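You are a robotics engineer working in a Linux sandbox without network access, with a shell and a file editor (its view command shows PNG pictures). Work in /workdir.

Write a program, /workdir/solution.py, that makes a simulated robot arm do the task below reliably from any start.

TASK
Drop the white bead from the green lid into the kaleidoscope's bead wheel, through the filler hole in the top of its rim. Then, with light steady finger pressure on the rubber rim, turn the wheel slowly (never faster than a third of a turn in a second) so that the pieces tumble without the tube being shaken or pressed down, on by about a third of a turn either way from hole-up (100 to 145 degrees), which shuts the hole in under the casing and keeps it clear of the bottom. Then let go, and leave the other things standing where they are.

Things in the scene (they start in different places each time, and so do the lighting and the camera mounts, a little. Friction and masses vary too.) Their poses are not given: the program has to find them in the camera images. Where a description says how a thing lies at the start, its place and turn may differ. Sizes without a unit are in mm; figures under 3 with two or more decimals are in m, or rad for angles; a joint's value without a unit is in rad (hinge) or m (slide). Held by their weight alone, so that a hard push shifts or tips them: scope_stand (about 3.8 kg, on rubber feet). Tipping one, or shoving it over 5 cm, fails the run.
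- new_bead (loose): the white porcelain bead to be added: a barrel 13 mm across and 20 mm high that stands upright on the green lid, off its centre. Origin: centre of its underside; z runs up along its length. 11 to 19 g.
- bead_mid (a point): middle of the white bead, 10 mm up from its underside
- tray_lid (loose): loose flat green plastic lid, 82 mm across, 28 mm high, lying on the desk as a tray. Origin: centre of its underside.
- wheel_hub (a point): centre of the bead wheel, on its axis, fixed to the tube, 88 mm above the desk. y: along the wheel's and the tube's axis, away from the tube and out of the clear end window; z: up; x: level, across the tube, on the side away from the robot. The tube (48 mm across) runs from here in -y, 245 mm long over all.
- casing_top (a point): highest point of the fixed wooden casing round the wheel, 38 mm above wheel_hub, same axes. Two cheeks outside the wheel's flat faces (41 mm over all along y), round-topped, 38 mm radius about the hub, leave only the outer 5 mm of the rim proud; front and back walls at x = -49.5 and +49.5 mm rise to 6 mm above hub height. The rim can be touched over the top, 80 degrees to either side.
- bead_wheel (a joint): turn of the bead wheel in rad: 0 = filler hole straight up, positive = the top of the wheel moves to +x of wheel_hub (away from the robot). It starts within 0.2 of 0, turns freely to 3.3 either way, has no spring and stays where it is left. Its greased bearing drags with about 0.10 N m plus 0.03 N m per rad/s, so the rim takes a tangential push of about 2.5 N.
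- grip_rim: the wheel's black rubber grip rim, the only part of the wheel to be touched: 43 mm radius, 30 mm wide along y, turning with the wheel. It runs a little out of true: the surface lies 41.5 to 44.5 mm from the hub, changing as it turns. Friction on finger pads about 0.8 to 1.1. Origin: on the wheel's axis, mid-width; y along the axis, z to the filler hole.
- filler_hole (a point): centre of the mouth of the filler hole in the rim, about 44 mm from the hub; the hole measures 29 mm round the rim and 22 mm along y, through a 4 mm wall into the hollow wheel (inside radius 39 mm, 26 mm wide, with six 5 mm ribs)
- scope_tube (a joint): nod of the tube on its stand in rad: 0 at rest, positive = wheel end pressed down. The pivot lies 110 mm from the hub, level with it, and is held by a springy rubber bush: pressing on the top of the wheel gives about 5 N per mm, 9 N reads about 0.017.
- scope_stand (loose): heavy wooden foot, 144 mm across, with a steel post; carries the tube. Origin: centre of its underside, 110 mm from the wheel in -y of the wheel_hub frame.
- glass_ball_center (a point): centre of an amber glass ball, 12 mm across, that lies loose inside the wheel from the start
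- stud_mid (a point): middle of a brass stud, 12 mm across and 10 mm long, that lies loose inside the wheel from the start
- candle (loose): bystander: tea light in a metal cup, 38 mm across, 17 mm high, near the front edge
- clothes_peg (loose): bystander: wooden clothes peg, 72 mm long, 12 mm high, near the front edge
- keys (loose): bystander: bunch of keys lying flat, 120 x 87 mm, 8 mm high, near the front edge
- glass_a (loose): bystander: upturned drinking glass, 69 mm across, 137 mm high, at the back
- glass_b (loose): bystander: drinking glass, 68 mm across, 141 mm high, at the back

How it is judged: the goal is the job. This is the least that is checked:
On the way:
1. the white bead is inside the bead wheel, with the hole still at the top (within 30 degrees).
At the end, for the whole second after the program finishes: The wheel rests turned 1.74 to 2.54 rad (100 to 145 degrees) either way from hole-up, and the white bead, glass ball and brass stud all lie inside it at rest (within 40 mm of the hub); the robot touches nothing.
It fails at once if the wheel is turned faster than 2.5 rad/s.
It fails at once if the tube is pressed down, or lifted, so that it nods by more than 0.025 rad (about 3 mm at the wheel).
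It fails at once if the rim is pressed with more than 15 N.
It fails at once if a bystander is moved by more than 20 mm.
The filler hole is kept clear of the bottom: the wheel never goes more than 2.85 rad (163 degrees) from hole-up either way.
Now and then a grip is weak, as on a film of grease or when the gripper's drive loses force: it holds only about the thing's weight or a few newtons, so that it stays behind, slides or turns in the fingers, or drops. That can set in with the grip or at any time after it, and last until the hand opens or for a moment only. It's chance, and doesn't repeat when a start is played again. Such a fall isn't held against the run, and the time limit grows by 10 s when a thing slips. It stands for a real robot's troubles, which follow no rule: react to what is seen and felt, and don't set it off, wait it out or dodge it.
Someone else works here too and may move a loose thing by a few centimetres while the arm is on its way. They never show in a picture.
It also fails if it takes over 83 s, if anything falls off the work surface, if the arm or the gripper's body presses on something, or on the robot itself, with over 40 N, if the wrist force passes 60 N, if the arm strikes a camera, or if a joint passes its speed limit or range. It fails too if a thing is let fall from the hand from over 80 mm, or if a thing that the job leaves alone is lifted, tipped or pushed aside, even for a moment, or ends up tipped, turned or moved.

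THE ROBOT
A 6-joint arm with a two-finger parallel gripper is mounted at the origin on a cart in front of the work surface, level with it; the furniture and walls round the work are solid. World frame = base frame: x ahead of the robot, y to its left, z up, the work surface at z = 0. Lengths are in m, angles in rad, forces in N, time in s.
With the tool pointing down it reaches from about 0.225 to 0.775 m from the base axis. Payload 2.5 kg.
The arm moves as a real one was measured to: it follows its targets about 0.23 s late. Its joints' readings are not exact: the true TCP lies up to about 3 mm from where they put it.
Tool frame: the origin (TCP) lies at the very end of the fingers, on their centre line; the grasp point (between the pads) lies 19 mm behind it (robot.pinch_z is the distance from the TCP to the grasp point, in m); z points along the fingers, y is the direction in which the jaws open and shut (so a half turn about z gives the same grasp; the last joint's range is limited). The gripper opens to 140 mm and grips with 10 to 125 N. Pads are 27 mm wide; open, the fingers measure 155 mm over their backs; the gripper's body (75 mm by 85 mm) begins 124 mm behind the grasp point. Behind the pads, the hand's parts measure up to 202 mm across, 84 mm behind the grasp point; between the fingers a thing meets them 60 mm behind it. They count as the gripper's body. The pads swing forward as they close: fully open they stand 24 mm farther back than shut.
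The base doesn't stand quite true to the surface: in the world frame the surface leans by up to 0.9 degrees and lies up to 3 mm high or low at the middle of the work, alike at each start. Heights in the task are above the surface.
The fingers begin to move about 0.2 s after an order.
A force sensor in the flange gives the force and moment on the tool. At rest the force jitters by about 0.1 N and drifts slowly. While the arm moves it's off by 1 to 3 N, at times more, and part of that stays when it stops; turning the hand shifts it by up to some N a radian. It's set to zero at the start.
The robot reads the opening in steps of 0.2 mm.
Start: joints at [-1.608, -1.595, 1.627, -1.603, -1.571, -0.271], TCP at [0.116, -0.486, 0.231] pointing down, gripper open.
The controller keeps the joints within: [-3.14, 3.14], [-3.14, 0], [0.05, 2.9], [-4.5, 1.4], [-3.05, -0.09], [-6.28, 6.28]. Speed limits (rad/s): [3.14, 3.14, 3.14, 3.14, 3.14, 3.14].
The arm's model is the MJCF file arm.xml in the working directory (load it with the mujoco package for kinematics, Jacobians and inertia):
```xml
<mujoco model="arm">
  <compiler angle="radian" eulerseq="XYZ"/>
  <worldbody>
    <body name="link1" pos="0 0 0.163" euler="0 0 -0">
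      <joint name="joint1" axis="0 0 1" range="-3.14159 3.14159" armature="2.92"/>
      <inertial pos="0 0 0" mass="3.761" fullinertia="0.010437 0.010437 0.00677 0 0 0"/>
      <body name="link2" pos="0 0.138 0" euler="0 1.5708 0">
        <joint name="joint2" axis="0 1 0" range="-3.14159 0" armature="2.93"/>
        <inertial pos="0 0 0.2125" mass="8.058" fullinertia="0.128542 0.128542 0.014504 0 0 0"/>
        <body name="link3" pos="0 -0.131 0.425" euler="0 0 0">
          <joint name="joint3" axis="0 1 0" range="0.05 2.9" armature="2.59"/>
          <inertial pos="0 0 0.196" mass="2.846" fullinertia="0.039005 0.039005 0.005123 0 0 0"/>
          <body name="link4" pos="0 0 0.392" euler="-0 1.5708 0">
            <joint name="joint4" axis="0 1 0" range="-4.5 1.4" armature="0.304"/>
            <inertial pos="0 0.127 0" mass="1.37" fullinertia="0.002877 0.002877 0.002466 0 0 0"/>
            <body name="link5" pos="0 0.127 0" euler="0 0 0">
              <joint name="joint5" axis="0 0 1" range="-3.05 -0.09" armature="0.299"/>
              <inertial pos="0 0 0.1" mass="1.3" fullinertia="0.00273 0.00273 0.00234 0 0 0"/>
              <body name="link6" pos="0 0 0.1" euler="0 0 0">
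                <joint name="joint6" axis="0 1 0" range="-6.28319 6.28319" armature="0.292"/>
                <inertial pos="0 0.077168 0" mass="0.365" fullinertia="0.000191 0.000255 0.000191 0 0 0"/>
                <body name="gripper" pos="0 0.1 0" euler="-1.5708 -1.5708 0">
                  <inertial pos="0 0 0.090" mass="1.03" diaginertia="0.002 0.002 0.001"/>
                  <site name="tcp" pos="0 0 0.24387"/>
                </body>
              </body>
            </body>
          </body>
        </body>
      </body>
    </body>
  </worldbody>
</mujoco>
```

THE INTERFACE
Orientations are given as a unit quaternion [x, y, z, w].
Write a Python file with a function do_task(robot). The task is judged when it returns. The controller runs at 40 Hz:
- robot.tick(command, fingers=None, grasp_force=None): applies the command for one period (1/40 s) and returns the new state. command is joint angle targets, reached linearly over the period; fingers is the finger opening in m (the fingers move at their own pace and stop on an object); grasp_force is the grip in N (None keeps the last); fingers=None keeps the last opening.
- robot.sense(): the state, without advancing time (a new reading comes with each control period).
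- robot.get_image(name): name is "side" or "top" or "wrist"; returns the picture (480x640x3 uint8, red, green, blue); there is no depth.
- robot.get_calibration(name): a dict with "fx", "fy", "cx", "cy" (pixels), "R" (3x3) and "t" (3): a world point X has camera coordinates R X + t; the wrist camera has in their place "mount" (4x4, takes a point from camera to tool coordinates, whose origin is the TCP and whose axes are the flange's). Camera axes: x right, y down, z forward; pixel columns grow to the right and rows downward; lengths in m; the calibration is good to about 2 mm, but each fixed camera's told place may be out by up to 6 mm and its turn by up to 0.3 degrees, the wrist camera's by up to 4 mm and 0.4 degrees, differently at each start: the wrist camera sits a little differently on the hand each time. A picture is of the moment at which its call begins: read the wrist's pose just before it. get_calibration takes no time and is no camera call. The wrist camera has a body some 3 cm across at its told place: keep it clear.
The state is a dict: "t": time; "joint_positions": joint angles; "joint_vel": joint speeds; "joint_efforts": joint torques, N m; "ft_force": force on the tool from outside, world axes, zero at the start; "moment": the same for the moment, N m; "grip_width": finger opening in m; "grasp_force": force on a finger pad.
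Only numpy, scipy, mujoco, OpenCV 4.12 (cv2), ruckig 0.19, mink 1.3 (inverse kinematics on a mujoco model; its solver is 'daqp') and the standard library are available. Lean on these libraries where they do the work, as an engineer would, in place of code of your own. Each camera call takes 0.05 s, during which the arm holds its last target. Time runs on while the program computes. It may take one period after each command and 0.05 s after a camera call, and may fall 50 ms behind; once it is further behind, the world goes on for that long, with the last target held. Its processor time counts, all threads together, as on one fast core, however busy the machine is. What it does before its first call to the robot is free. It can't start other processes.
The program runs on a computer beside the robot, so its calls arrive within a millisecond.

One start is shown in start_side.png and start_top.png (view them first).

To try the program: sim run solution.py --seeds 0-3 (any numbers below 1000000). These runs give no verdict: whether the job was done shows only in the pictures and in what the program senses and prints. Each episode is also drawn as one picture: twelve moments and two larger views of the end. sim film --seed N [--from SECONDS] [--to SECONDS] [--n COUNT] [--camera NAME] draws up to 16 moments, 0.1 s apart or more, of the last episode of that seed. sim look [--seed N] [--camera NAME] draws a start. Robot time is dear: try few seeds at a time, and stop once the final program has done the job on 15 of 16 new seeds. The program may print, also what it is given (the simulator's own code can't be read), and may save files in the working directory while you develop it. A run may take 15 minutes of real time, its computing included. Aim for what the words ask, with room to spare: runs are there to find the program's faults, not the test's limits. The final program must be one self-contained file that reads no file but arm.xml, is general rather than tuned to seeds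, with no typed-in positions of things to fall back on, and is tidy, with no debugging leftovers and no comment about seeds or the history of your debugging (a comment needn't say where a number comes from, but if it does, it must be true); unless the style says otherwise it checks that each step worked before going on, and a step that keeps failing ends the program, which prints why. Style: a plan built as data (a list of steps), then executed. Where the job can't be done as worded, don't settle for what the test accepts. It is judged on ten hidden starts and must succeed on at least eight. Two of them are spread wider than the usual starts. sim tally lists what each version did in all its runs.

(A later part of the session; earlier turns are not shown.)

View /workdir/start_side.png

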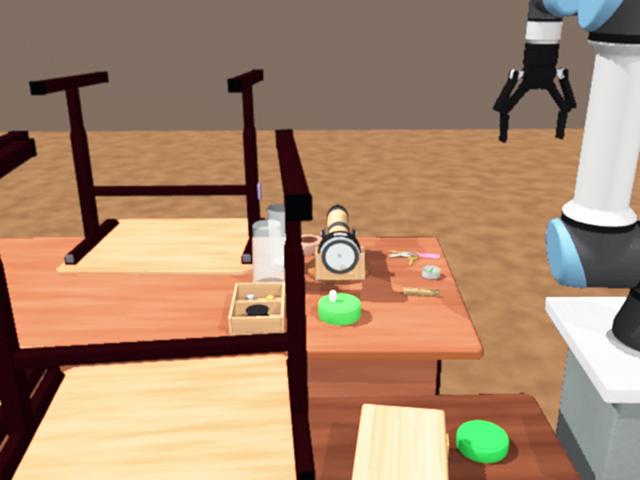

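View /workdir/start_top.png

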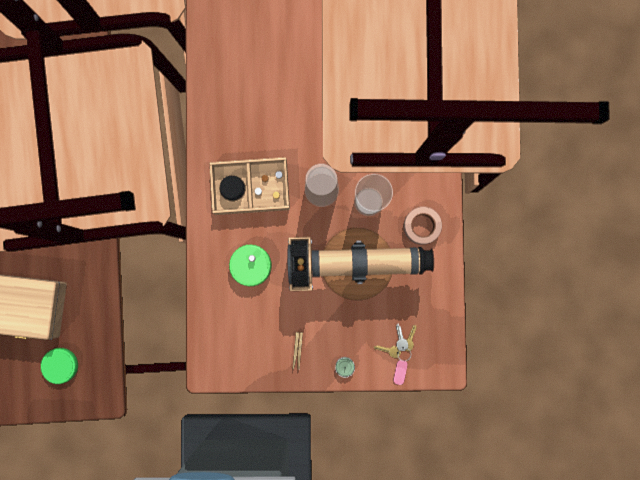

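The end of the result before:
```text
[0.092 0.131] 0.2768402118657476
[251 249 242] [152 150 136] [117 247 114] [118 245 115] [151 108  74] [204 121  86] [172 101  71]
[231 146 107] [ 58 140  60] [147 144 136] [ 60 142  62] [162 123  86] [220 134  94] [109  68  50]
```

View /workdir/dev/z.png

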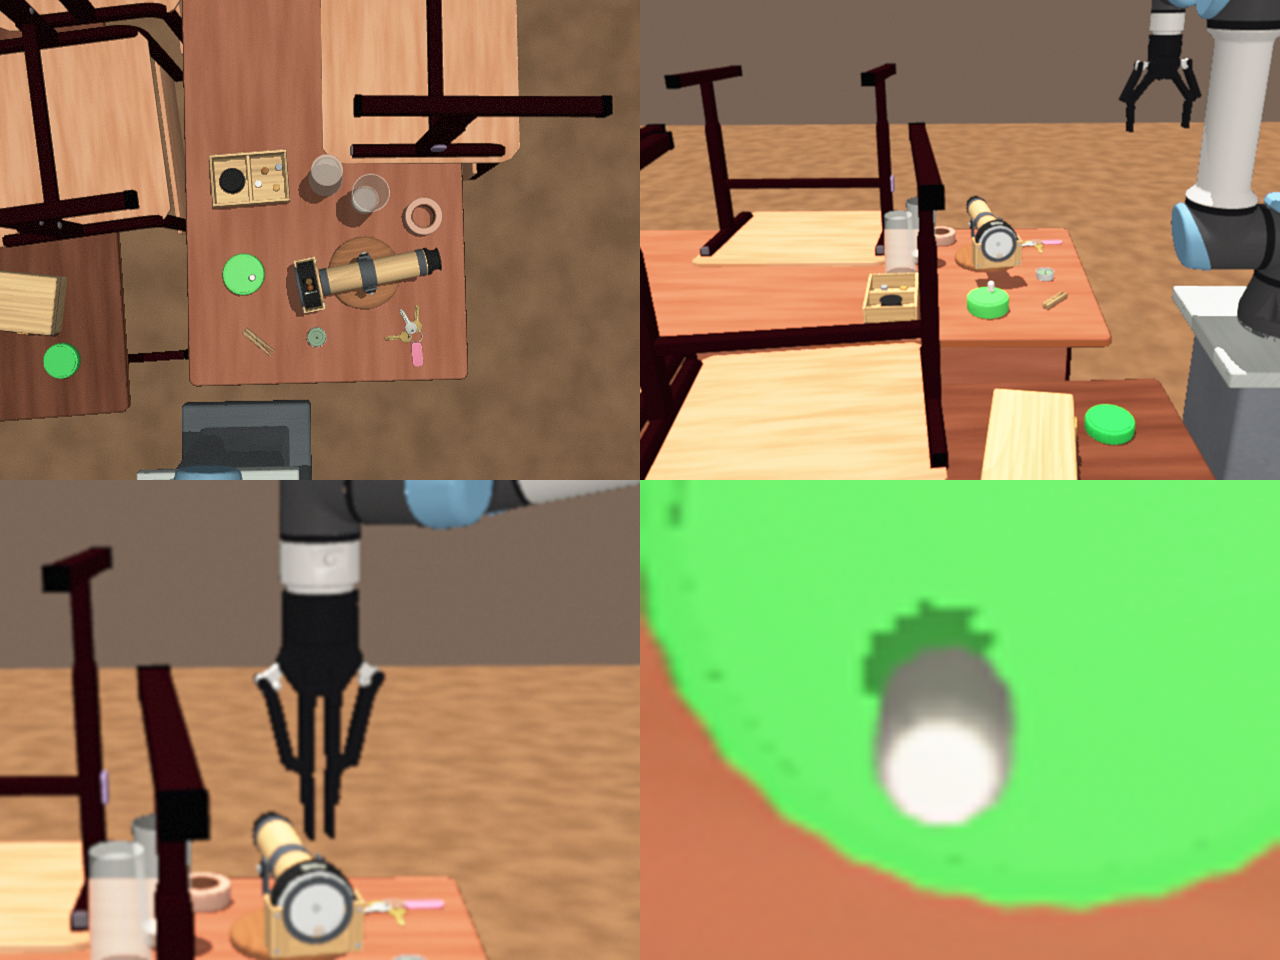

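```bash
cd /workdir; cat > solution.py <<'E'
"""Drop the white bead into the kaleidoscope's wheel, then turn the wheel a third of a turn.

The job is the list PLAN at the end of the file. Every step checks its own result and raises
StepFailed if it did not work; the plan then resumes from the step named as its fall-back.

The tool points straight down throughout. Its `yaw` is the heading of the line along which the
jaws move; the wrist camera sits a quarter turn anticlockwise from it. Lengths are in metres.
"""
from dataclasses import dataclass, replace
from typing import Callable

import cv2
import mink
import mujoco
import numpy as np
from ruckig import InputParameter, Ruckig, Trajectory
from scipy.ndimage import gaussian_filter1d, map_coordinates
from scipy.optimize import least_squares
from scipy.spatial.transform import Rotation

cv2.setNumThreads(1)

DT = 1 / 40
UP = np.array([0.0, 0.0, 1.0])
TIME_LIMIT = 83.0

# The things
HUB_HEIGHT = 0.088
RIM_RADIUS = 0.043
RIM_HALF_WIDTH = 0.015
HOLE_HALF_ARC = 0.0145 / RIM_RADIUS
LID_RADIUS = 0.041
LID_HEIGHT = 0.028
BEAD_RADIUS = 0.0065
BEAD_HALF_LENGTH = 0.010
GLASS_RADIUS = 0.035
GLASS_HEIGHT = 0.141

# The hand
PAD_HALF_WIDTH = 0.0135
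FINGERTIP_THICKNESS = 0.0072
OPEN_SETBACK = 0.024
CAMERA_REACH = 0.081

# How the job is done
SEARCH_AREA = np.array([[0.25, -0.60], [0.80, 0.14]])  # the arm's reach over the desk
TRAVEL_HEIGHT = 0.175         # of the fingertips: a carried bead clears the glasses
LOOK_OPENING = 0.075
GRIP_FORCE = 25.0
PINCH_DEPTH = 0.008           # of the bead between the pads; the rest goes down into the hole
RELEASE_GAP = 0.002           # between fingertips and rim
GOAL_ANGLE = np.radians(-122)
GOAL_TOLERANCE = np.radians(8)
STROKE_SPEED = 0.28           # rad/s of the wheel
PRESS_FORCE = 6.0
PRESS_LIMIT = 10.0


class StepFailed(Exception):
    """A step did not reach its result; `resume` overrides the step's usual fall-back."""

    def __init__(self, reason, resume=None):
        super().__init__(reason)
        self.resume = resume


def require(condition, reason, resume=None):
    if not condition:
        raise StepFailed(reason, resume)


# ---------------------------------------------------------------------------------------------
# Geometry

def heading(yaw):
    """Rotation about the vertical."""
    c, s = np.cos(yaw), np.sin(yaw)
    return np.array([[c, -s, 0], [s, c, 0], [0, 0, 1]])


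def tool_down(yaw):
    return heading(yaw) @ np.array([[0, 1, 0], [1, 0, 0], [0, 0, -1]])


def at_height(point, z):
    return np.array([point[0], point[1], z])


def on_drum(angle, y, radius=RIM_RADIUS):
    """Points of the wheel's frame, from their angle off the top and their place along the axis."""
    return np.stack(np.broadcast_arrays(radius * np.sin(angle), y, radius * np.cos(angle)), -1)


@dataclass
class Wheel:
    centre: np.ndarray
    yaw: float
    angle: float = 0.0

    def world(self, points):
        return self.centre + np.asarray(points) @ heading(self.yaw).T

    @property
    def hole(self):
        return self.world(on_drum(self.angle, 0.0))


@dataclass
class Bead:
    centre: np.ndarray
    lying_yaw: float | None = None  # heading of its axis; None when it stands upright

    @property
    def half_height(self):
        return BEAD_HALF_LENGTH if self.lying_yaw is None else BEAD_RADIUS

    @property
    def grip_width(self):
        return 2 * (BEAD_RADIUS if self.lying_yaw is None else BEAD_HALF_LENGTH)

    def surface(self):
        around = np.linspace(0, 2 * np.pi, 16, endpoint=False)
        rings = [(-BEAD_HALF_LENGTH, 0.85), (0.0, 1.0), (BEAD_HALF_LENGTH, 0.85)]
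        points = np.vstack([on_drum(around, y, BEAD_RADIUS * bulge) for y, bulge in rings])
        if self.lying_yaw is None:
            return self.centre + points[:, [0, 2, 1]]
        return self.centre + points[:, [1, 0, 2]] @ heading(self.lying_yaw).T


@dataclass
class View:
    """A picture with the pose (camera to world) it was taken from."""
    image: np.ndarray
    K: np.ndarray
    pose: np.ndarray

    @property
    def eye(self):
        return self.pose[:3, 3]

    def project(self, points):
        pixels = (np.asarray(points) - self.eye) @ self.pose[:3, :3] @ self.K.T
        return pixels[..., :2] / pixels[..., 2:]

    def ray(self, pixel):
        direction = self.pose[:3, :3] @ np.linalg.solve(self.K, [*pixel, 1.0])
        return direction / np.linalg.norm(direction)

    def point_at(self, pixel, z):
        ray = self.ray(pixel)
        return self.eye + ray * (z - self.eye[2]) / ray[2]

    def plan_view(self, corner, size, z, step):
        """The picture laid on the level plane at z: columns along x, rows along y."""
        plane = np.c_[step * np.eye(3)[:, :2], at_height(corner, z) - self.eye]
        shape = tuple(int(n) for n in np.round(np.asarray(size) / step))
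        return cv2.warpPerspective(self.image, self.K @ self.pose[:3, :3].T @ plane, shape,
                                   flags=cv2.INTER_LINEAR | cv2.WARP_INVERSE_MAP)


def triangulate(views, pixels):
    """The point nearest to all the rays, and its largest distance from one of them."""
    across = [np.eye(3) - np.outer(v.ray(p), v.ray(p)) for v, p in zip(views, pixels)]
    point = np.linalg.solve(sum(across), sum(a @ v.eye for a, v in zip(across, views)))
    return point, max(np.linalg.norm(a @ (point - v.eye)) for a, v in zip(across, views))


# ---------------------------------------------------------------------------------------------
# The robot

def speed_profile(length, speed, acceleration=1.0):
    """Jerk-limited progress from 0 to 1, one value per control period."""
    goal = InputParameter(1)
    goal.current_position, goal.target_position = [0.0], [length]
    goal.max_velocity, goal.max_acceleration, goal.max_jerk = [speed], [acceleration], [8.0]
    path = Trajectory(1)
    Ruckig(1).calculate(goal, path)
    times = np.minimum(np.arange(DT, path.duration + DT, DT), path.duration)
    return [path.at_time(t)[0][0] / length for t in times]


class Arm:
    def __init__(self, robot):
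        self.robot = robot
        self.model = mujoco.MjModel.from_xml_path("arm.xml")
        self.data = mujoco.MjData(self.model)
        self.ik = mink.Configuration(self.model)
        self.ik_task = mink.FrameTask("tcp", "site", position_cost=1.0, orientation_cost=1.0)
        self.state = robot.sense()
        self.joints = np.array(self.state["joint_positions"])
        pose = self.pose()
        self.target, self.yaw = pose[:3, 3], np.arctan2(pose[1, 1], pose[0, 1])
        self.mount = np.array(robot.get_calibration("wrist")["mount"])
        self.force_zero = np.zeros(3)

    def pose(self):
        """The measured pose of the tool."""
        self.data.qpos[:] = self.state["joint_positions"]
        mujoco.mj_kinematics(self.model, self.data)
        site, pose = self.data.site("tcp"), np.eye(4)
        pose[:3, :3], pose[:3, 3] = site.xmat.reshape(3, 3), site.xpos
        return pose

    @property
    def tip(self):
        return self.pose()[:3, 3]

    @property
    def force(self):
        return self.state["ft_force"] - self.force_zero

    @property
    def opening(self):
        return self.state["grip_width"]

    def hold(self, **fingers):
        self.state = self.robot.tick(self.joints, **fingers)

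    def wait(self, seconds):
        for _ in range(round(seconds / DT)):
            self.hold()

    def command(self, point, yaw=None):
        """Aim the fingertips at `point` for one control period."""
        self.target, self.yaw = np.array(point), self.yaw if yaw is None else yaw
        self.ik_task.set_target(mink.SE3.from_rotation_and_translation(
            mink.SO3.from_matrix(tool_down(self.yaw)), self.target))
        self.ik.update(self.joints)
        for _ in range(2):
            step = mink.solve_ik(self.ik, [self.ik_task], 1.0, "daqp", damping=1e-9, limits=[])
            self.ik.integrate_inplace(step, 1.0)
        self.joints = self.ik.q.copy()
        self.hold()

    def move(self, point, yaw=None, speed=0.35, force_limit=np.inf):
        """Move in a straight line; back off and fail if the hand meets `force_limit`."""
        start, start_yaw = self.target, self.yaw
        shift, turn = point - start, 0.0 if yaw is None else yaw - start_yaw
        length = max(np.linalg.norm(shift), 0.22 * abs(turn), 1e-5)
        for share in speed_profile(length, speed):
            self.command(start + share * shift, start_yaw + share * turn)
            self.guard(force_limit)

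    def settle(self, tolerance=0.0005, force_limit=np.inf):
        for _ in range(40):
            if np.linalg.norm(self.tip - self.target) < tolerance:
                return
            self.hold()
            self.guard(force_limit)

    def guard(self, force_limit):
        if self.force[2] > force_limit:
            self.back_off()
            raise StepFailed("the hand met something on its way down")

    def back_off(self):
        self.command(self.tip + 0.002 * UP)
        self.move(self.target + 0.015 * UP)

    def travel(self, point, yaw):
        """Go up, across at a safe height, and down to `point`."""
        height = max(TRAVEL_HEIGHT, point[2])
        if self.target[2] < TRAVEL_HEIGHT - 0.001:
            self.move(at_height(self.target, TRAVEL_HEIGHT))
        self.move(at_height(point, height), yaw)
        if point[2] < height:
            self.settle(0.005)
            self.move(point)
        self.settle()

    def zero_force(self):
        readings = []
        for _ in range(6):
            self.hold()
            readings.append(self.state["ft_force"])
        self.force_zero = np.mean(readings, axis=0)

    def start_fingers(self, opening):
        self.hold(fingers=opening, grasp_force=GRIP_FORCE)

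    def set_fingers(self, opening):
        """Order an opening and wait for the fingers to stop."""
        self.start_fingers(opening)
        self.wait(0.3)
        for _ in range(20):
            before = self.opening
            self.wait(0.1)
            if abs(self.opening - before) < 0.0003:
                return

    def look(self, camera="wrist"):
        told = self.robot.get_calibration(camera)
        K = np.array([[told["fx"], 0, told["cx"]], [0, told["fy"], told["cy"]], [0, 0, 1]])
        self.state = self.robot.sense()
        if camera == "wrist":
            pose = self.pose() @ self.mount
        else:
            pose = np.linalg.inv(np.vstack([np.c_[told["R"], told["t"]], [0, 0, 0, 1]]))
        return View(self.robot.get_image(camera), K, pose)


# ---------------------------------------------------------------------------------------------
# Seeing

def brightness(image):
    return image.astype(np.float32).mean(axis=2)


def sample(grey, pixels):
    return map_coordinates(grey, [pixels[..., 1], pixels[..., 0]], order=1, mode="nearest")


def saturation(image):
    return cv2.cvtColor(image, cv2.COLOR_RGB2HSV)[..., 1] / 255


def whitish(image):
    return cv2.inRange(cv2.cvtColor(image, cv2.COLOR_RGB2HSV), (0, 0, 75), (180, 72, 255)) > 0


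def greenish(image):
    red, green, blue = np.moveaxis(image.astype(np.float32), 2, 0)
    return green > 1.3 * np.maximum(red, blue) + 5


def desk_coloured(image):
    """Pixels of the commonest tint, whether in light or in shadow."""
    colour = image.astype(np.float32)
    tint = colour / (colour.sum(axis=2, keepdims=True) + 1)
    return np.linalg.norm(tint - np.median(tint, axis=(0, 1)), axis=2) < 0.045


def disc_share(mask, radius):
    """For every pixel, the share of the disc round it that the mask covers."""
    disc = cv2.getStructuringElement(cv2.MORPH_ELLIPSE, (2 * round(radius) + 1,) * 2)
    return cv2.filter2D(mask.astype(np.float32), -1, (disc / disc.sum()).astype(np.float32))


def fit_edges(greys, outline, guess, prior_weight, reaches):
    """Fit parameters so that a dark model's outline lies on the edges in the pictures.

    `outline(params)` gives for each picture the pixels of the outline and of points just outside
    it. Returns the parameters and the share of the outline that was found where they put it.
    """
    params = guess = np.array(guess, float)
    for reach in reaches:
        offsets = np.arange(-reach - 1, reach + 1.01, 0.25)
        matches = []
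        for grey, (edge, outside) in zip(greys, outline(params)):
            normal = (outside - edge) / np.linalg.norm(outside - edge, axis=1, keepdims=True)
            profile = sample(grey, edge[:, None] + offsets[:, None] * normal[:, None])
            slope = 4 * gaussian_filter1d(profile, 2.0, axis=1, order=1)[:, 4:-4]
            slope = np.minimum(slope, slope / (profile[:, 4:-4] + 40) * 100)
            found = edge + offsets[4:-4][slope.argmax(axis=1), None] * normal
            matches.append((found, normal, slope.max(axis=1) > 4))

        def misses(p):
            return np.concatenate([((edge - found) * normal).sum(axis=1)[seen] for
                                   (edge, _), (found, normal, seen) in zip(outline(p), matches)])

        params = least_squares(lambda p: np.r_[misses(p), prior_weight * (p - guess)], params,
                               loss="soft_l1", f_scale=0.4, x_scale="jac", max_nfev=8).x
    return params, np.sum(np.abs(misses(params)) < 1.0) / sum(len(m[0]) for m in matches)


def fit_mount(views, mount, opening):
    """Correct the wrist camera's told mount from where it sees the fully open fingertips."""
    edge, outward = [], []
    for side in (-1, 1):
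        for x in np.linspace(-0.009, 0.010, 10):
            edge.append([x, side * opening / 2, -OPEN_SETBACK])
            outward.append([0, -side, 0])
        for y in np.linspace(0.0015, 0.005, 5):
            edge.append([PAD_HALF_WIDTH, side * (opening / 2 + y), -OPEN_SETBACK])
            outward.append([1, 0, 0])
    edge, outward = np.array(edge), np.array(outward)

    def corrected(params):
        change = np.eye(4)
        change[:3, :3], change[:3, 3] = heading(params[3]), params[:3]
        return mount @ change

    def outline(params):
        view = replace(views[0], pose=corrected(params))
        return [(view.project(edge), view.project(edge + 0.001 * outward))]

    grey = np.max([brightness(view.image) for view in views], axis=0)
    params, share = fit_edges([grey], outline, np.zeros(4), 10.0, (12, 8, 3, 2))
    return corrected(params), share


def rim_outline(wheel, view):
    """Pixels on the black rim's outline, and pixels just outside it."""
    arc = np.radians(np.linspace(-60, 60, 21))
    along = np.linspace(-0.011, 0.011, 9)
    eye = (view.eye - wheel.centre) @ heading(wheel.yaw)
    facing, spread = np.arctan2(eye[0], eye[2]), np.arccos(RIM_RADIUS / np.hypot(eye[0], eye[2]))

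    def outline(margin):
        return view.project(wheel.world(np.vstack(
            [on_drum(arc, side * (RIM_HALF_WIDTH + margin)) for side in (-1, 1)]
            + [on_drum(facing + side * spread, along, RIM_RADIUS + margin) for side in (-1, 1)])))

    return outline(0.0), outline(0.001)


def fit_wheel(views, wheel, fit_height):
    """Refine the wheel's place from wrist pictures; returns it and how much of its rim was seen."""
    greys = [brightness(view.image) for view in views]

    def placed(params):
        return replace(wheel, centre=wheel.centre + params[:3], yaw=wheel.yaw + params[3])

    prior_weight = np.array([1, 1, 1 if fit_height else 1e5, 1])
    params, share = fit_edges(greys, lambda p: [rim_outline(placed(p), v) for v in views],
                              np.zeros(4), prior_weight, (4, 3, 2))
    return placed(params), share


def search_wheel(view, wheel, reach):
    """Find the rim to a few millimetres, up to `reach` from where it was thought to be."""
    grey = np.log(cv2.GaussianBlur(brightness(view.image), (0, 0), 1.0) + 30)
    steps = np.arange(-reach, reach + 1e-6, 0.002)
    shifts = np.stack(np.meshgrid(steps, steps, 0.0), -1).reshape(-1, 1, 3)
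    arc, along = np.radians(np.linspace(-65, 65, 8)), np.linspace(-0.009, 0.009, 4)

    def ring(margin):
        return np.vstack([on_drum(arc, side * (RIM_HALF_WIDTH + margin)) for side in (-1, 1)]
                         + [on_drum(side * 1.45, along, RIM_RADIUS + margin) for side in (-1, 1)])

    best = []
    for turn in np.radians([0, -5, 5, -10, 10]):
        turned = replace(wheel, yaw=wheel.yaw + turn)
        inside, outside = (sample(grey, view.project(turned.world(ring(margin)) + shifts))
                           for margin in (-0.002, 0.0025))
        score = np.minimum(outside - inside, 0.5).mean(axis=1)
        best.append((score.max(), replace(turned, centre=wheel.centre + shifts[score.argmax(), 0])))
    return max(best, key=lambda found: found[0])[1]


def hole_angle(view, wheel, near, reach):
    """The angle of the filler hole, a bright patch in the rim, or None if it is not in sight."""
    step = np.radians(0.5)
    angles = np.arange(max(near - reach - 0.45, -1.55), min(near + reach + 0.45, 1.55), step)
    strip = on_drum(angles[:, None], np.linspace(-0.006, 0.001, 8), RIM_RADIUS - 0.002)
    profile = np.median(sample(brightness(view.image), view.project(wheel.world(strip))), axis=1)
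    bright = profile > np.percentile(profile, 15) + 28
    changes = np.flatnonzero(np.diff(np.r_[0, bright, 0])).reshape(-1, 2)
    runs = [(last - first, angles[first:last].mean()) for first, last in changes
            if 0.8 * HOLE_HALF_ARC < (last - first) * step < 2.5 * HOLE_HALF_ARC]
    return max(runs)[1] if runs else None


def spot_lid(top):
    step = 0.002
    plan = top.plan_view(SEARCH_AREA[0], np.ptp(SEARCH_AREA, axis=0), LID_HEIGHT, step)
    _, share, _, cell = cv2.minMaxLoc(disc_share(greenish(plan), LID_RADIUS / step))
    require(share > 0.5, "no green lid in the top picture")
    return at_height(SEARCH_AREA[0] + step * np.array(cell), LID_HEIGHT)


def spot_scope(top):
    """Match the scope's pattern from above: dark wheel, pale tube, dark band over the pivot."""
    step, pivot = 0.003, np.array([0, -0.110, 0])
    plan = top.plan_view(SEARCH_AREA[0], np.ptp(SEARCH_AREA, axis=0), HUB_HEIGHT + 0.022, step)
    pale = np.clip((plan[..., 0].astype(np.float32) - 100) / 60, -0.5, 0.5)
    cells = step * np.arange(-46, 47)
    grid = np.stack(np.meshgrid(cells, cells, 0.0), -1)[:, :, 0]
    matches = []
    for yaw in np.radians(np.arange(-60, 61, 3)):
        x, y, _ = np.moveaxis(np.abs(grid @ heading(yaw)), 2, 0)
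        from_hub = np.abs(grid @ heading(yaw)[:, 1] + pivot[1])
        pattern = (0.7 * ((x < 0.018) & (np.abs(y - 0.04) < 0.025))
                   - ((x < 0.040) & (from_hub < RIM_HALF_WIDTH)) - ((x < 0.024) & (y < 0.009)))
        kernel = (2 * pattern / np.abs(pattern).sum()).astype(np.float32)
        _, score, _, cell = cv2.minMaxLoc(cv2.filter2D(pale, -1, kernel))
        matches.append((score, yaw, cell))
    score, yaw, cell = max(matches)
    require(score > 0.5, "no kaleidoscope in the top picture")
    stand = at_height(SEARCH_AREA[0] + step * np.array(cell), HUB_HEIGHT)
    return Wheel(stand - heading(yaw) @ pivot, yaw)


def spot_glasses(top):
    """Places that look like a drinking glass: wide patches greyer than the desk."""
    step = 0.003
    plan = top.plan_view(SEARCH_AREA[0], np.ptp(SEARCH_AREA, axis=0), GLASS_HEIGHT / 2, step)
    grey = (saturation(plan) < 0.42) & (plan[..., 0] > 70) & (plan[..., 0] > plan[..., 1] + 3)
    share = disc_share(grey, 0.85 * GLASS_RADIUS / step)
    places = []
    while True:
        _, best, _, cell = cv2.minMaxLoc(share)
        if best < 0.6:
            return places
        places.append(at_height(SEARCH_AREA[0] + step * np.array(cell), GLASS_HEIGHT))
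        cv2.circle(share, cell, round(GLASS_RADIUS / step), 0.0, -1)


def white_blobs(view, z):
    """The centre and the pixels of each whitish patch that has the size of a bead at height z."""
    mask = cv2.morphologyEx(whitish(view.image).astype(np.uint8), cv2.MORPH_OPEN,
                            cv2.getStructuringElement(cv2.MORPH_ELLIPSE, (5, 5)))
    count, labels, stats, centres = cv2.connectedComponentsWithStats(mask)
    area = stats[:, cv2.CC_STAT_AREA] * ((view.eye[2] - z) / view.K[0, 0]) ** 2
    return [(centres[i], labels == i) for i in range(1, count) if 70e-6 < area[i] < 400e-6]


def overlap(bead, view, mask):
    """Intersection over union of the bead's predicted silhouette and a patch of the picture."""
    outline = view.project(bead.surface())
    left, upper = np.maximum(outline.mean(axis=0).astype(int) - 30, 0)
    seen = mask[upper:upper + 60, left:left + 60]
    drawn = np.zeros(seen.shape, np.uint8)
    hull = cv2.convexHull(np.round(16 * (outline - [left, upper] - 0.25)).astype(np.int32))
    cv2.fillConvexPoly(drawn, hull, 1, shift=4)
    return np.sum(seen & (drawn > 0)) / max(np.sum(seen | (drawn > 0)), 1)


def fit_bead(views, near, reach):
    """The bead within `reach` of `near`, from two wrist pictures; None if there is none."""
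    blobs = [[blob for blob in white_blobs(view, near[2])
              if np.linalg.norm(view.point_at(blob[0], near[2]) - near) < reach] for view in views]
    best, best_score = None, 0.6
    for pair in ((a, b) for a in blobs[0] for b in blobs[1]):
        centre, miss = triangulate(views, [blob[0] for blob in pair])
        if miss > 0.002 or not -0.005 < centre[2] < 0.06:
            continue
        for lying_yaw in [None, *np.radians(np.arange(-90, 90, 6))]:
            bead = Bead(centre, lying_yaw)
            score = np.mean([overlap(bead, view, blob[1]) for view, blob in zip(views, pair)])
            if score > best_score:
                best, best_score = bead, score
    return best


def bead_near(view, point, reach):
    """Where a bead-like patch within `reach` of `point` is, taken at that height; or None."""
    places = [view.point_at(pixel, point[2]) for pixel, _ in white_blobs(view, point[2])]
    nearest = min(places, key=lambda place: np.linalg.norm(place - point), default=None)
    return nearest if nearest is not None and np.linalg.norm(nearest - point) < reach else None


# ---------------------------------------------------------------------------------------------
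# Choosing a grasp

# Slabs of the hand: height above the fingertips, half width beyond the opening, half thickness
HAND_SLABS = [(0.0, 0.014, 0.014), (0.03, 0.018, 0.016), (0.055, 0.036, 0.020),
              (0.085, 0.048, 0.020), (0.135, 0.058, 0.043)]


def scope_points(wheel):
    """Points covering the top of the casing, the tube and the pivot's knobs."""
    blocks = [(0.053, -0.022, 0.028, 0.045), (0.026, -0.225, -0.022, 0.026),
              (0.045, -0.125, -0.095, 0.026)]
    return wheel.world(np.vstack([
        np.stack(np.meshgrid(np.linspace(-half, half, 15), np.linspace(back, front, 25), top), -1)
        .reshape(-1, 3) for half, back, front, top in blocks]))


def glass_points(places):
    around = np.linspace(0, 2 * np.pi, 24, endpoint=False)
    ring = on_drum(around, 0.0, GLASS_RADIUS + 0.005)[:, [0, 2, 1]]
    return np.vstack([np.empty((0, 3))] + [place + ring for place in places])


def clutter_points(view, bead):
    """Whatever is not bare desk round a fallen bead, taken to be as high as the lid."""
    step, size = 0.002, 0.12
    corner = bead.centre[:2] - size / 2
    rows, columns = np.nonzero(cv2.medianBlur(
        (~desk_coloured(view.plan_view(corner, (size, size), bead.centre[2], step)))
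        .astype(np.uint8), 3))
    places = corner + step * np.c_[columns, rows]
    places = places[np.linalg.norm(places - bead.centre[:2], axis=1) > 0.015]
    return np.c_[places, np.full(len(places), LID_HEIGHT)]


def clearance(tip, yaw, opening, obstacles):
    """Least level distance between the hand and the obstacles' points, which mark their tops."""
    local = (obstacles - tip) @ heading(yaw)
    gaps = [np.max(np.abs(local[local[:, 2] > height - 0.004, :2])
                   - [opening / 2 + half_width, half_thickness], axis=1)
            for height, half_width, half_thickness in HAND_SLABS]
    return np.concatenate(gaps).min(initial=1.0)


def fingertip_at(travelled):
    """Where the shut fingers' flat end touches the rim, and the normal there, in the wheel's frame.

    The flat rolls over the top of the rim; further down either side one of its edges rides on
    it. `travelled` changes by as much as the wheel's angle does and is 0 at the top.
    """
    rolled = np.clip(travelled, -FINGERTIP_THICKNESS / RIM_RADIUS, FINGERTIP_THICKNESS / RIM_RADIUS)
    contact = on_drum(travelled - rolled, 0.0)
    return contact + [RIM_RADIUS * rolled, 0, 0], contact / RIM_RADIUS


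# ---------------------------------------------------------------------------------------------
# The steps

class Job:
    """The robot and what it has found out so far."""

    def __init__(self, robot):
        self.arm = Arm(robot)
        self.wheel = self.bead = self.lid = self.first_top = None
        self.glasses = []
        self.top_error = np.zeros(3)    # add to what the top camera says
        self.bead_hint = None           # roughly where the bead is
        self.grasp_yaw = 0.0
        self.held = np.zeros(3)         # the bead's centre from the fingertips, in the hand's axes

    # Looking round

    def calibrate_wrist_camera(self):
        arm = self.arm
        views = [arm.look()]
        arm.move(arm.target, arm.yaw + 0.5)
        arm.settle()
        views.append(arm.look())
        mount, share = fit_mount(views, arm.mount, arm.opening)
        require(share > 0.7, "the fingertips do not show clearly in the wrist picture")
        arm.mount = mount

    def survey_desk(self):
        self.first_top = top = self.arm.look("top")
        self.lid, self.wheel, self.glasses = spot_lid(top), spot_scope(top), spot_glasses(top)
        self.bead_hint = self.lid + BEAD_HALF_LENGTH * UP

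    def look_at_wheel(self, offset):
        self.arm.travel(self.wheel.world(offset), self.wheel.yaw)
        return self.arm.look()

    def measure_wheel(self):
        self.arm.start_fingers(LOOK_OPENING + 0.025)
        rough = self.wheel
        views = [self.look_at_wheel([0, -0.03, 0.09])]
        self.wheel = search_wheel(views[0], rough, 0.05)
        views.append(self.look_at_wheel([0, 0.06, 0.09]))
        wheel, share = fit_wheel(views, self.wheel, fit_height=True)
        require(share > 0.6 and abs(wheel.centre[2] - HUB_HEIGHT) < 0.014,
                "the wheel's rim does not show clearly")
        angle = hole_angle(views[1], wheel, 0.0, 0.5)
        require(angle is not None, "the filler hole is not at the top of the wheel")
        self.wheel = replace(wheel, angle=angle)
        if not self.top_error.any():
            self.top_error = np.clip(at_height(wheel.centre - rough.centre, 0.0), -0.012, 0.012)

    def follow_wheel(self, offset):
        """Look at the wheel past the shut fingers, in case it has been moved; returns the view."""
        for _ in range(3):
            view = self.look_at_wheel(offset)
            wheel, share = fit_wheel([view], self.wheel, fit_height=False)
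            if share > 0.6 and np.linalg.norm(wheel.centre - self.wheel.centre) < 0.005:
                self.wheel = wheel
                return view
            self.wheel = search_wheel(view, self.wheel, 0.06)
        raise StepFailed("lost sight of the wheel")

    # Fetching the bead

    def fallen_bead(self):
        """Look down from high up for a white patch where there was none at the start."""
        was_white = cv2.dilate(whitish(self.first_top.image).astype(np.uint8), np.ones((5, 5)))
        for sideways in (0.0, 0.07, -0.1):
            spot = self.wheel.world([sideways, 0.03, 0])
            self.arm.travel(at_height(spot, 0.24), self.wheel.yaw)
            view = self.arm.look()
            for pixel, _ in white_blobs(view, BEAD_RADIUS):
                place = view.point_at(pixel, BEAD_RADIUS)
                u, v = self.first_top.project(place - self.top_error).astype(int)
                on_desk = np.all((SEARCH_AREA[0] < place[:2]) & (place[:2] < SEARCH_AREA[1]))
                if on_desk and not was_white[v, u]:
                    yield place

    def measure_bead(self, near, reach):
        """Look at the bead from straight above and from aslant; returns it and the first view."""
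        views = []
        for back in (CAMERA_REACH, -0.01):
            offset = heading(self.wheel.yaw) @ [0, -back, 0]
            self.arm.travel(at_height(near + offset, TRAVEL_HEIGHT), self.wheel.yaw)
            views.append(self.arm.look())
        return fit_bead(views, near, reach), views[0]

    def find_bead(self):
        self.arm.start_fingers(LOOK_OPENING)
        bead, view = self.measure_bead(self.bead_hint, 0.09)
        places = self.fallen_bead()
        while bead is None:
            place = next(places, None)
            require(place is not None, "the white bead is nowhere to be seen")
            bead, view = self.measure_bead(place, 0.03)
        self.bead, self.bead_hint = bead, bead.centre
        self.choose_grasp(view)

    def grasp_point(self):
        depth = min(PINCH_DEPTH, self.bead.half_height)
        return self.bead.centre + (self.bead.half_height - depth) * UP

    def choose_grasp(self, view):
        """Pick the yaw that leaves the hand room. A lying bead is taken by its ends."""
        bead = self.bead
        obstacles = [scope_points(self.wheel), glass_points(self.glasses) + self.top_error]
        if bead.centre[2] < LID_HEIGHT - 0.005:
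            obstacles.append(clutter_points(view, bead))
        if bead.lying_yaw is None:
            yaws = self.wheel.yaw + np.radians(np.arange(-40, 131, 10))
        else:
            yaws = [(bead.lying_yaw + np.pi / 4) % np.pi - np.pi / 4]
        room = {yaw: clearance(self.grasp_point(), yaw, bead.grip_width + 0.02, np.vstack(obstacles))
                for yaw in yaws}
        self.grasp_yaw = max(room, key=lambda yaw: min(room[yaw], 0.02)
                             - 0.003 * abs(yaw - self.wheel.yaw))
        require(room[self.grasp_yaw] > 0, "there is no room for the hand round the bead")

    def reach_bead(self):
        arm = self.arm
        arm.start_fingers(self.bead.grip_width + 0.02)
        arm.travel(self.grasp_point() + 0.03 * UP, self.grasp_yaw)
        seen = bead_near(arm.look(), self.bead.centre, 0.006)
        require(seen is not None, "the bead is no longer where it was")
        self.bead = replace(self.bead, centre=seen)
        arm.zero_force()
        arm.move(self.grasp_point(), speed=0.05, force_limit=6.0)
        arm.settle(force_limit=6.0)

    def holding_bead(self):
        return abs(self.arm.opening - self.bead.grip_width) < 0.004

    def pick_bead(self):
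        arm = self.arm
        seen = bead_near(arm.look(), self.bead.centre, 0.006)
        require(seen is not None, "the bead is not between the fingers")
        self.held = (seen - arm.tip) @ heading(arm.yaw) * [0, 1, 1]
        arm.set_fingers(0.0)
        require(self.holding_bead(), "the fingers did not close on the bead")
        arm.move(arm.target + 0.015 * UP, speed=0.1)
        arm.settle()
        require(self.holding_bead(), "the bead stayed behind")

    # Dropping it in

    def carry_bead(self):
        self.follow_wheel([0, -0.045, 0.09])
        require(self.holding_bead(), "the bead slipped out on the way")

    def lower_bead(self):
        arm, wheel = self.arm, self.wheel
        over_hole = wheel.hole - heading(wheel.yaw) @ at_height(self.held, 0.0)
        release = at_height(over_hole, wheel.centre[2] + RIM_RADIUS + RELEASE_GAP)
        arm.move(release + 0.021 * UP, wheel.yaw)
        arm.settle()
        require(self.holding_bead(), "the bead slipped out over the wheel", "check bead is in")
        arm.zero_force()
        arm.move(release, speed=0.008, force_limit=2.5)
        arm.settle(force_limit=2.5)

    def release_bead(self):
        arm = self.arm
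        arm.set_fingers(self.bead.grip_width + 0.012)
        require(arm.opening > self.bead.grip_width + 0.006, "the fingers did not open")
        arm.wait(0.3)

    def check_bead_is_in(self):
        self.look_at_wheel([0, -CAMERA_REACH, 0.09])

    # Turning the wheel

    def touch_rim(self, point):
        """Come down gently on the rim near `point`; returns how much higher it really is."""
        arm = self.arm
        arm.move(point + 0.02 * UP, self.wheel.yaw)
        arm.move(point + 0.006 * UP, speed=0.08)
        arm.settle()
        arm.zero_force()
        while arm.force[2] < 1.5:
            require(arm.target[2] > point[2] - 0.008, "the fingers did not meet the rim")
            arm.command(arm.target - 0.004 * DT * UP)
        return arm.tip[2] - point[2] - 0.0005

    def stroke(self, turn):
        """Roll the rim through `turn` under steady pressure; returns the turn made with a grip."""
        arm, wheel, way = self.arm, self.wheel, np.sign(turn)
        behind_hole = HOLE_HALF_ARC + FINGERTIP_THICKNESS / RIM_RADIUS + 0.12 - way * wheel.angle
        start = -way * max(abs(turn) / 2, behind_hole)
        lift = self.touch_rim(wheel.world(fingertip_at(start)[0]))
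        path = [0.0] * 24 + speed_profile(abs(turn), STROKE_SPEED) + [1.0] * 12
        made = previous = 0.0
        for share in path:
            point, normal = fingertip_at(start + share * turn)
            arm.command(wheel.world(point) + lift * UP)
            press = arm.force @ heading(wheel.yaw) @ normal
            lift += 0.00035 * (press - PRESS_FORCE) * DT
            made += (share - previous) * turn * (press > 2.0)
            previous = share
            if max(press, arm.force[2]) > PRESS_LIMIT:
                break
        arm.back_off()
        return made

    def stroke_to(self, angle):
        self.arm.set_fingers(0.0)
        made = self.stroke(angle - self.wheel.angle)
        self.wheel = replace(self.wheel, angle=self.wheel.angle + made)

    def see_hole(self, reach):
        """The hole's angle, seen from the side it is turning to; None if it is out of sight."""
        self.arm.start_fingers(LOOK_OPENING + 0.025)
        view = self.look_at_wheel([0.07 * np.sign(GOAL_ANGLE), 0.06, 0.09])
        return hole_angle(view, self.wheel, self.wheel.angle, reach)

    def turn_half_way(self):
        self.stroke_to(GOAL_ANGLE / 2)
        angle = self.see_hole(1.2)
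        require(angle is not None, "the filler hole is not in sight after the first stroke")
        self.wheel = replace(self.wheel, angle=angle)
        require(abs(angle - GOAL_ANGLE / 2) < 0.25, "the wheel did not follow the finger")

    def turn_to_goal(self):
        self.stroke_to(GOAL_ANGLE)
        angle = self.see_hole(1.6)
        if angle is not None:
            self.wheel = replace(self.wheel, angle=angle)
        require(abs(self.wheel.angle - GOAL_ANGLE) < GOAL_TOLERANCE, "the wheel stopped short")

    def stand_clear(self):
        self.arm.move(at_height(self.arm.target, max(self.arm.target[2], TRAVEL_HEIGHT)))
        self.arm.wait(0.5)


@dataclass
class Step:
    name: str
    action: Callable[[Job], None]
    fall_back: str | None = None  # where to resume if it fails; None repeats the step
    tries: int = 3


PLAN = [
    Step("survey desk", Job.survey_desk),
    Step("calibrate wrist camera", Job.calibrate_wrist_camera),
    Step("measure wheel", Job.measure_wheel),
    Step("find bead", Job.find_bead, tries=2),
    Step("reach bead", Job.reach_bead, "find bead"),
    Step("pick bead", Job.pick_bead, "find bead"),
    Step("carry bead", Job.carry_bead, "find bead"),
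    Step("lower bead", Job.lower_bead, "carry bead"),
    Step("release bead", Job.release_bead),
    Step("check bead is in", Job.check_bead_is_in, "find bead"),
    Step("turn half way", Job.turn_half_way),
    Step("turn to goal", Job.turn_to_goal),
    Step("stand clear", Job.stand_clear),
]


def do_task(robot):
    job = Job(robot)
    names = [step.name for step in PLAN]
    failures = dict.fromkeys(names, 0)
    index = 0
    while index < len(PLAN):
        step = PLAN[index]
        try:
            step.action(job)
            index += 1
        except StepFailed as failure:
            failures[step.name] += 1
            print(f"{job.arm.state['t']:.1f} s, {step.name}: {failure}")
            if failures[step.name] >= step.tries:
                print(f"Giving up: '{step.name}' failed {step.tries} times.")
                job.stand_clear()
                return
            index = names.index(failure.resume or step.fall_back or step.name)
    print(f"Done: bead in the wheel, wheel turned about {np.degrees(job.wheel.angle):.0f} degrees.")
E
cat > dev/off.py <<'E'
import sys,pickle,time;sys.path.insert(0,'.')
from solution import *
np.set_printoptions(precision=4,suppress=True,linewidth=170)
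def V(s,mount=None):
    c=s['c'];K=np.array([[c['fx'],0,c['cx']],[0,c['fy'],c['cy']],[0,0,1]])
    if 'R' in c: return View(s['im'],K,np.linalg.inv(np.vstack([np.c_[c['R'],c['t']],[0,0,0,1]])))
    P=np.eye(4);P[:3,:3]=s['R'];P[:3,3]=s['p'];return View(s['im'],K,P@(c['mount'] if mount is None else mount))
out=[]
for n in (510,540):
    D=pickle.load(open(f'dev/e1_{n}.pkl','rb'));t=time.time()
    top=V(D['top']);w=spot_scope(top);lid=spot_lid(top);print(w,lid,spot_glasses(top),time.time()-t)
    M,sh=fit_mount([V(D['w0'])],D['w0']['c']['mount'],D['w0']['w']);print(M[:3,3]-D['w0']['c']['mount'][:3,3],sh)
    vs=[V(D[k],M) for k in ('h0','h2')];t=time.time()
    w=search_wheel(vs[0],w,.05);print(w,time.time()-t)
    w,sh=fit_wheel(vs,w,True);print(w,sh,time.time()-t,[hole_angle(v,w,0,.5) for v in vs])
    for k in ('h0c','h0','h1','h2'): print(k,fit_wheel([V(D[k],M)],w,False),fit_wheel([V(D[k],M)],w,True)[0].centre)
    for ks in (('h0','l0'),('h2','l1'),('h0','l1')): print(fit_bead([V(D[k],M) for k in ks],lid,.09))
    row=[]
    for k in ('h0','h1','h2'):
        v=V(D[k],M);c=v.project(w.centre).astype(int)-[80,60]
        im=cv2.resize(v.image[c[1]:c[1]+120,c[0]:c[0]+160,::-1],None,fx=4,fy=4,interpolation=cv2.INTER_CUBIC)
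        a=hole_angle(vs[1],w,0,.5)
        hp=v.project(w.world(np.vstack([on_drum(a+np.linspace(-1,1,5)*HOLE_HALF_ARC,y) for y in (-.011,.011)])))
        for p in np.vstack([rim_outline(w,v)[0],hp]): cv2.circle(im,tuple(np.round((p-c+.5)*4-.5).astype(int)),1,(0,0,255),-1)
        row.append(im)
    out.append(np.hstack(row))
cv2.imwrite('dev/z.png',np.vstack(out))
E
python3 dev/off.py
```

View /workdir/dev/z.png

```text
Wheel(centre=array([ 0.5148, -0.1794,  0.088 ]), yaw=np.float64(0.15707963267948966), angle=0.0) [ 0.534 -0.052  0.028] [array([ 0.682, -0.306,  0.141]), array([ 0.712, -0.216,  0.141]), array([ 0.697, -0.087,  0.141]), array([ 0.733, -0.093,  0.141]), array([ 0.7  , -0.123,  0.141]), array([ 0.541, -0.345,  0.141]), array([ 0.523, -0.249,  0.141]), array([ 0.736, -0.057,  0.141]), array([ 0.667, -0.273,  0.141]), array([ 0.748, -0.219,  0.141])] 0.8172874450683594
[-0.0024  0.0002  0.001 ] 0.6666666666666666
Wheel(centre=array([ 0.5168, -0.1914,  0.088 ]), yaw=np.float64(0.24434609527920614), angle=0.0) 0.09463286399841309
Wheel(centre=array([ 0.5155, -0.193 ,  0.0845]), yaw=np.float64(0.19555493602947507), angle=0.0) 0.725 0.18398523330688477 [np.float64(-0.011885527053046518), np.float64(0.07101761241668424)]
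h0c (Wheel(centre=array([ 0.5174, -0.1928,  0.0845]), yaw=np.float64(0.23131752807656414), angle=0.0), np.float64(0.6333333333333333)) [ 0.514  -0.1856  0.1118]
h0 (Wheel(centre=array([ 0.5174, -0.1927,  0.0845]), yaw=np.float64(0.23226531599532035), angle=0.0), np.float64(0.7)) [ 0.5139 -0.185   0.1117]
h1 (Wheel(centre=array([ 0.5167, -0.1926,  0.0845]), yaw=np.float64(0.21841627177556946), angle=0.0), np.float64(0.8333333333333334)) [ 0.5174 -0.1885  0.0949]
h2 (Wheel(centre=array([ 0.5148, -0.1927,  0.0845]), yaw=np.float64(0.1402933380344211), angle=0.0), np.float64(0.6833333333333333)) [ 0.5156 -0.1843  0.0984]
None
Bead(centre=array([ 0.5312, -0.0834,  0.0339]), lying_yaw=None)
None
Wheel(centre=array([ 0.5412, -0.1842,  0.088 ]), yaw=np.float64(0.05235987755982989), angle=0.0) [ 0.472 -0.018  0.028] [array([ 0.7  , -0.327,  0.141]), array([ 0.712, -0.222,  0.141]), array([0.586, 0.108, 0.141]), array([ 0.298, -0.27 ,  0.141]), array([ 0.361, -0.525,  0.141]), array([ 0.292, -0.444,  0.141]), array([0.451, 0.075, 0.141]), array([ 0.25 , -0.555,  0.141]), array([ 0.286, -0.408,  0.141]), array([ 0.256, -0.273,  0.141]), array([0.592, 0.072, 0.141]), array([ 0.637, -0.519,  0.141]), array([ 0.4  , -0.567,  0.141]), array([ 0.616, -0.564,  0.141]), array([ 0.679, -0.582,  0.141]), array([ 0.463, -0.588,  0.141]), array([ 0.25 , -0.45 ,  0.141]), array([ 0.7  , -0.102,  0.141]), array([ 0.424, -0.54 ,  0.141]), array([ 0.601, -0.6  ,  0.141]), array([ 0.598, -0.531,  0.141]), array([ 0.652, -0.558,  0.141]), array([ 0.739, -0.102,  0.141]), array([ 0.415, -0.6  ,  0.141]), array([ 0.64 , -0.6  ,  0.141]), array([0.463, 0.138, 0.141]), array([ 0.34 , -0.6  ,  0.141]), array([ 0.463, -0.543,  0.141]), array([ 0.28 , -0.303,  0.141]), array([ 0.295, -0.234,  0.141]), array([0.301, 0.126, 0.141]), array([ 0.25 , -0.342,  0.141]), array([0.487, 0.069, 0.141]), array([ 0.322, -0.519,  0.141]), array([ 0.712, -0.6  ,  0.141]), array([ 0.361, -0.564,  0.141]), array([ 0.379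, -0.597,  0.141]), array([ 0.565, -0.546,  0.141]), array([ 0.265, -0.522,  0.141]), array([0.316, 0.066, 0.141]), array([ 0.493, -0.522,  0.141]), array([0.433, 0.117, 0.141]), array([ 0.397, -0.516,  0.141]), array([ 0.253, -0.486,  0.141]), array([ 0.298, -0.372,  0.141]), array([ 0.256, -0.378,  0.141]), array([0.331, 0.099, 0.141]), array([0.481, 0.105, 0.141]), array([ 0.685, -0.543,  0.141]), array([0.556, 0.084, 0.141]), array([0.565, 0.138, 0.141]), array([ 0.325, -0.555,  0.141]), array([0.337, 0.135, 0.141]), array([ 0.529, -0.519,  0.141]), array([ 0.304, -0.597,  0.141]), array([ 0.286, -0.558,  0.141]), array([ 0.499, -0.558,  0.141]), array([0.256, 0.078, 0.141]), array([ 0.568, -0.585,  0.141]), array([ 0.265, -0.597,  0.141]), array([ 0.295, -0.336,  0.141]), array([ 0.499, -0.6  ,  0.141]), array([ 0.289, -0.48 ,  0.141]), array([ 0.547, -0.363,  0.141]), array([ 0.544, -0.258,  0.141]), array([0.52 , 0.087, 0.141]), array([0.502, 0.135, 0.141]), array([ 0.259, -0.237,  0.141]), array([ 0.532, -0.582,  0.141]), array([0.265, 0.129, 0.141]), array([ 0.715, -0.564,  0.141]), array([ 0.703, -0.138,  0.141]), array([ 0.568, -0.51 ,  0.141]), array([0.415, 0.069, 0.141]), array([ 0.445, -0.51 ,  0.141]), array([0.352, 0.069, 0.141]), array([0.607, 0.138, 0.141]), array([0.754, 0.084, 0.141]), array([ 0.676, -0.507,  0.141]), array([ 0.742, -0.138,  0.141]), array([ 0.298, -0.198,  0.141]), array([0.79 , 0.087, 0.141]), array([ 0.316, -0.306,  0.141]), array([0.718, 0.09 , 0.141]), array([ 0.742, -0.066,  0.141]), array([0.535, 0.054, 0.141]), array([ 0.544, -0.327,  0.141]), array([0.319, 0.03 , 0.141]), array([ 0.325, -0.483,  0.141]), array([ 0.748, -0.225,  0.141]), array([ 0.748, -0.597,  0.141]), array([0.403, 0.138, 0.141]), array([ 0.694, -0.066,  0.141]), array([ 0.736, -0.03 ,  0.141]), array([0.4  , 0.102, 0.141]), array([ 0.322, -0.42 ,  0.141]), array([ 0.685, -0.294,  0.141]), array([ 0.541, -0.222,  0.141]), array([0.283, 0.051, 0.141]), array([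 0.316, -0.111,  0.141])] 0.6466541290283203
[-0.0046 -0.0025  0.0022] 0.6666666666666666
Wheel(centre=array([ 0.5392, -0.1862,  0.088 ]), yaw=np.float64(0.05235987755982989), angle=0.0) 0.06312370300292969
Wheel(centre=array([ 0.5401, -0.1864,  0.0837]), yaw=np.float64(0.06499766955845247), angle=0.0) 0.7 0.14553022384643555 [np.float64(0.053564319896740945), np.float64(0.15828407501640088)]
h0c (Wheel(centre=array([ 0.5399, -0.1865,  0.0837]), yaw=np.float64(0.07788442397715532), angle=0.0), np.float64(1.0)) [ 0.5398 -0.1856  0.0876]
h0 (Wheel(centre=array([ 0.5399, -0.1865,  0.0837]), yaw=np.float64(0.0792629634801099), angle=0.0), np.float64(0.9833333333333333)) [ 0.5399 -0.1855  0.088 ]
h1 (Wheel(centre=array([ 0.5412, -0.1863,  0.0837]), yaw=np.float64(0.07635543414798872), angle=0.0), np.float64(0.95)) [ 0.5411 -0.1852  0.0872]
h2 (Wheel(centre=array([ 0.5436, -0.1859,  0.0837]), yaw=np.float64(0.06674275039585433), angle=0.0), np.float64(0.7833333333333333)) [ 0.5439 -0.1832  0.0887]
None
None
None
```

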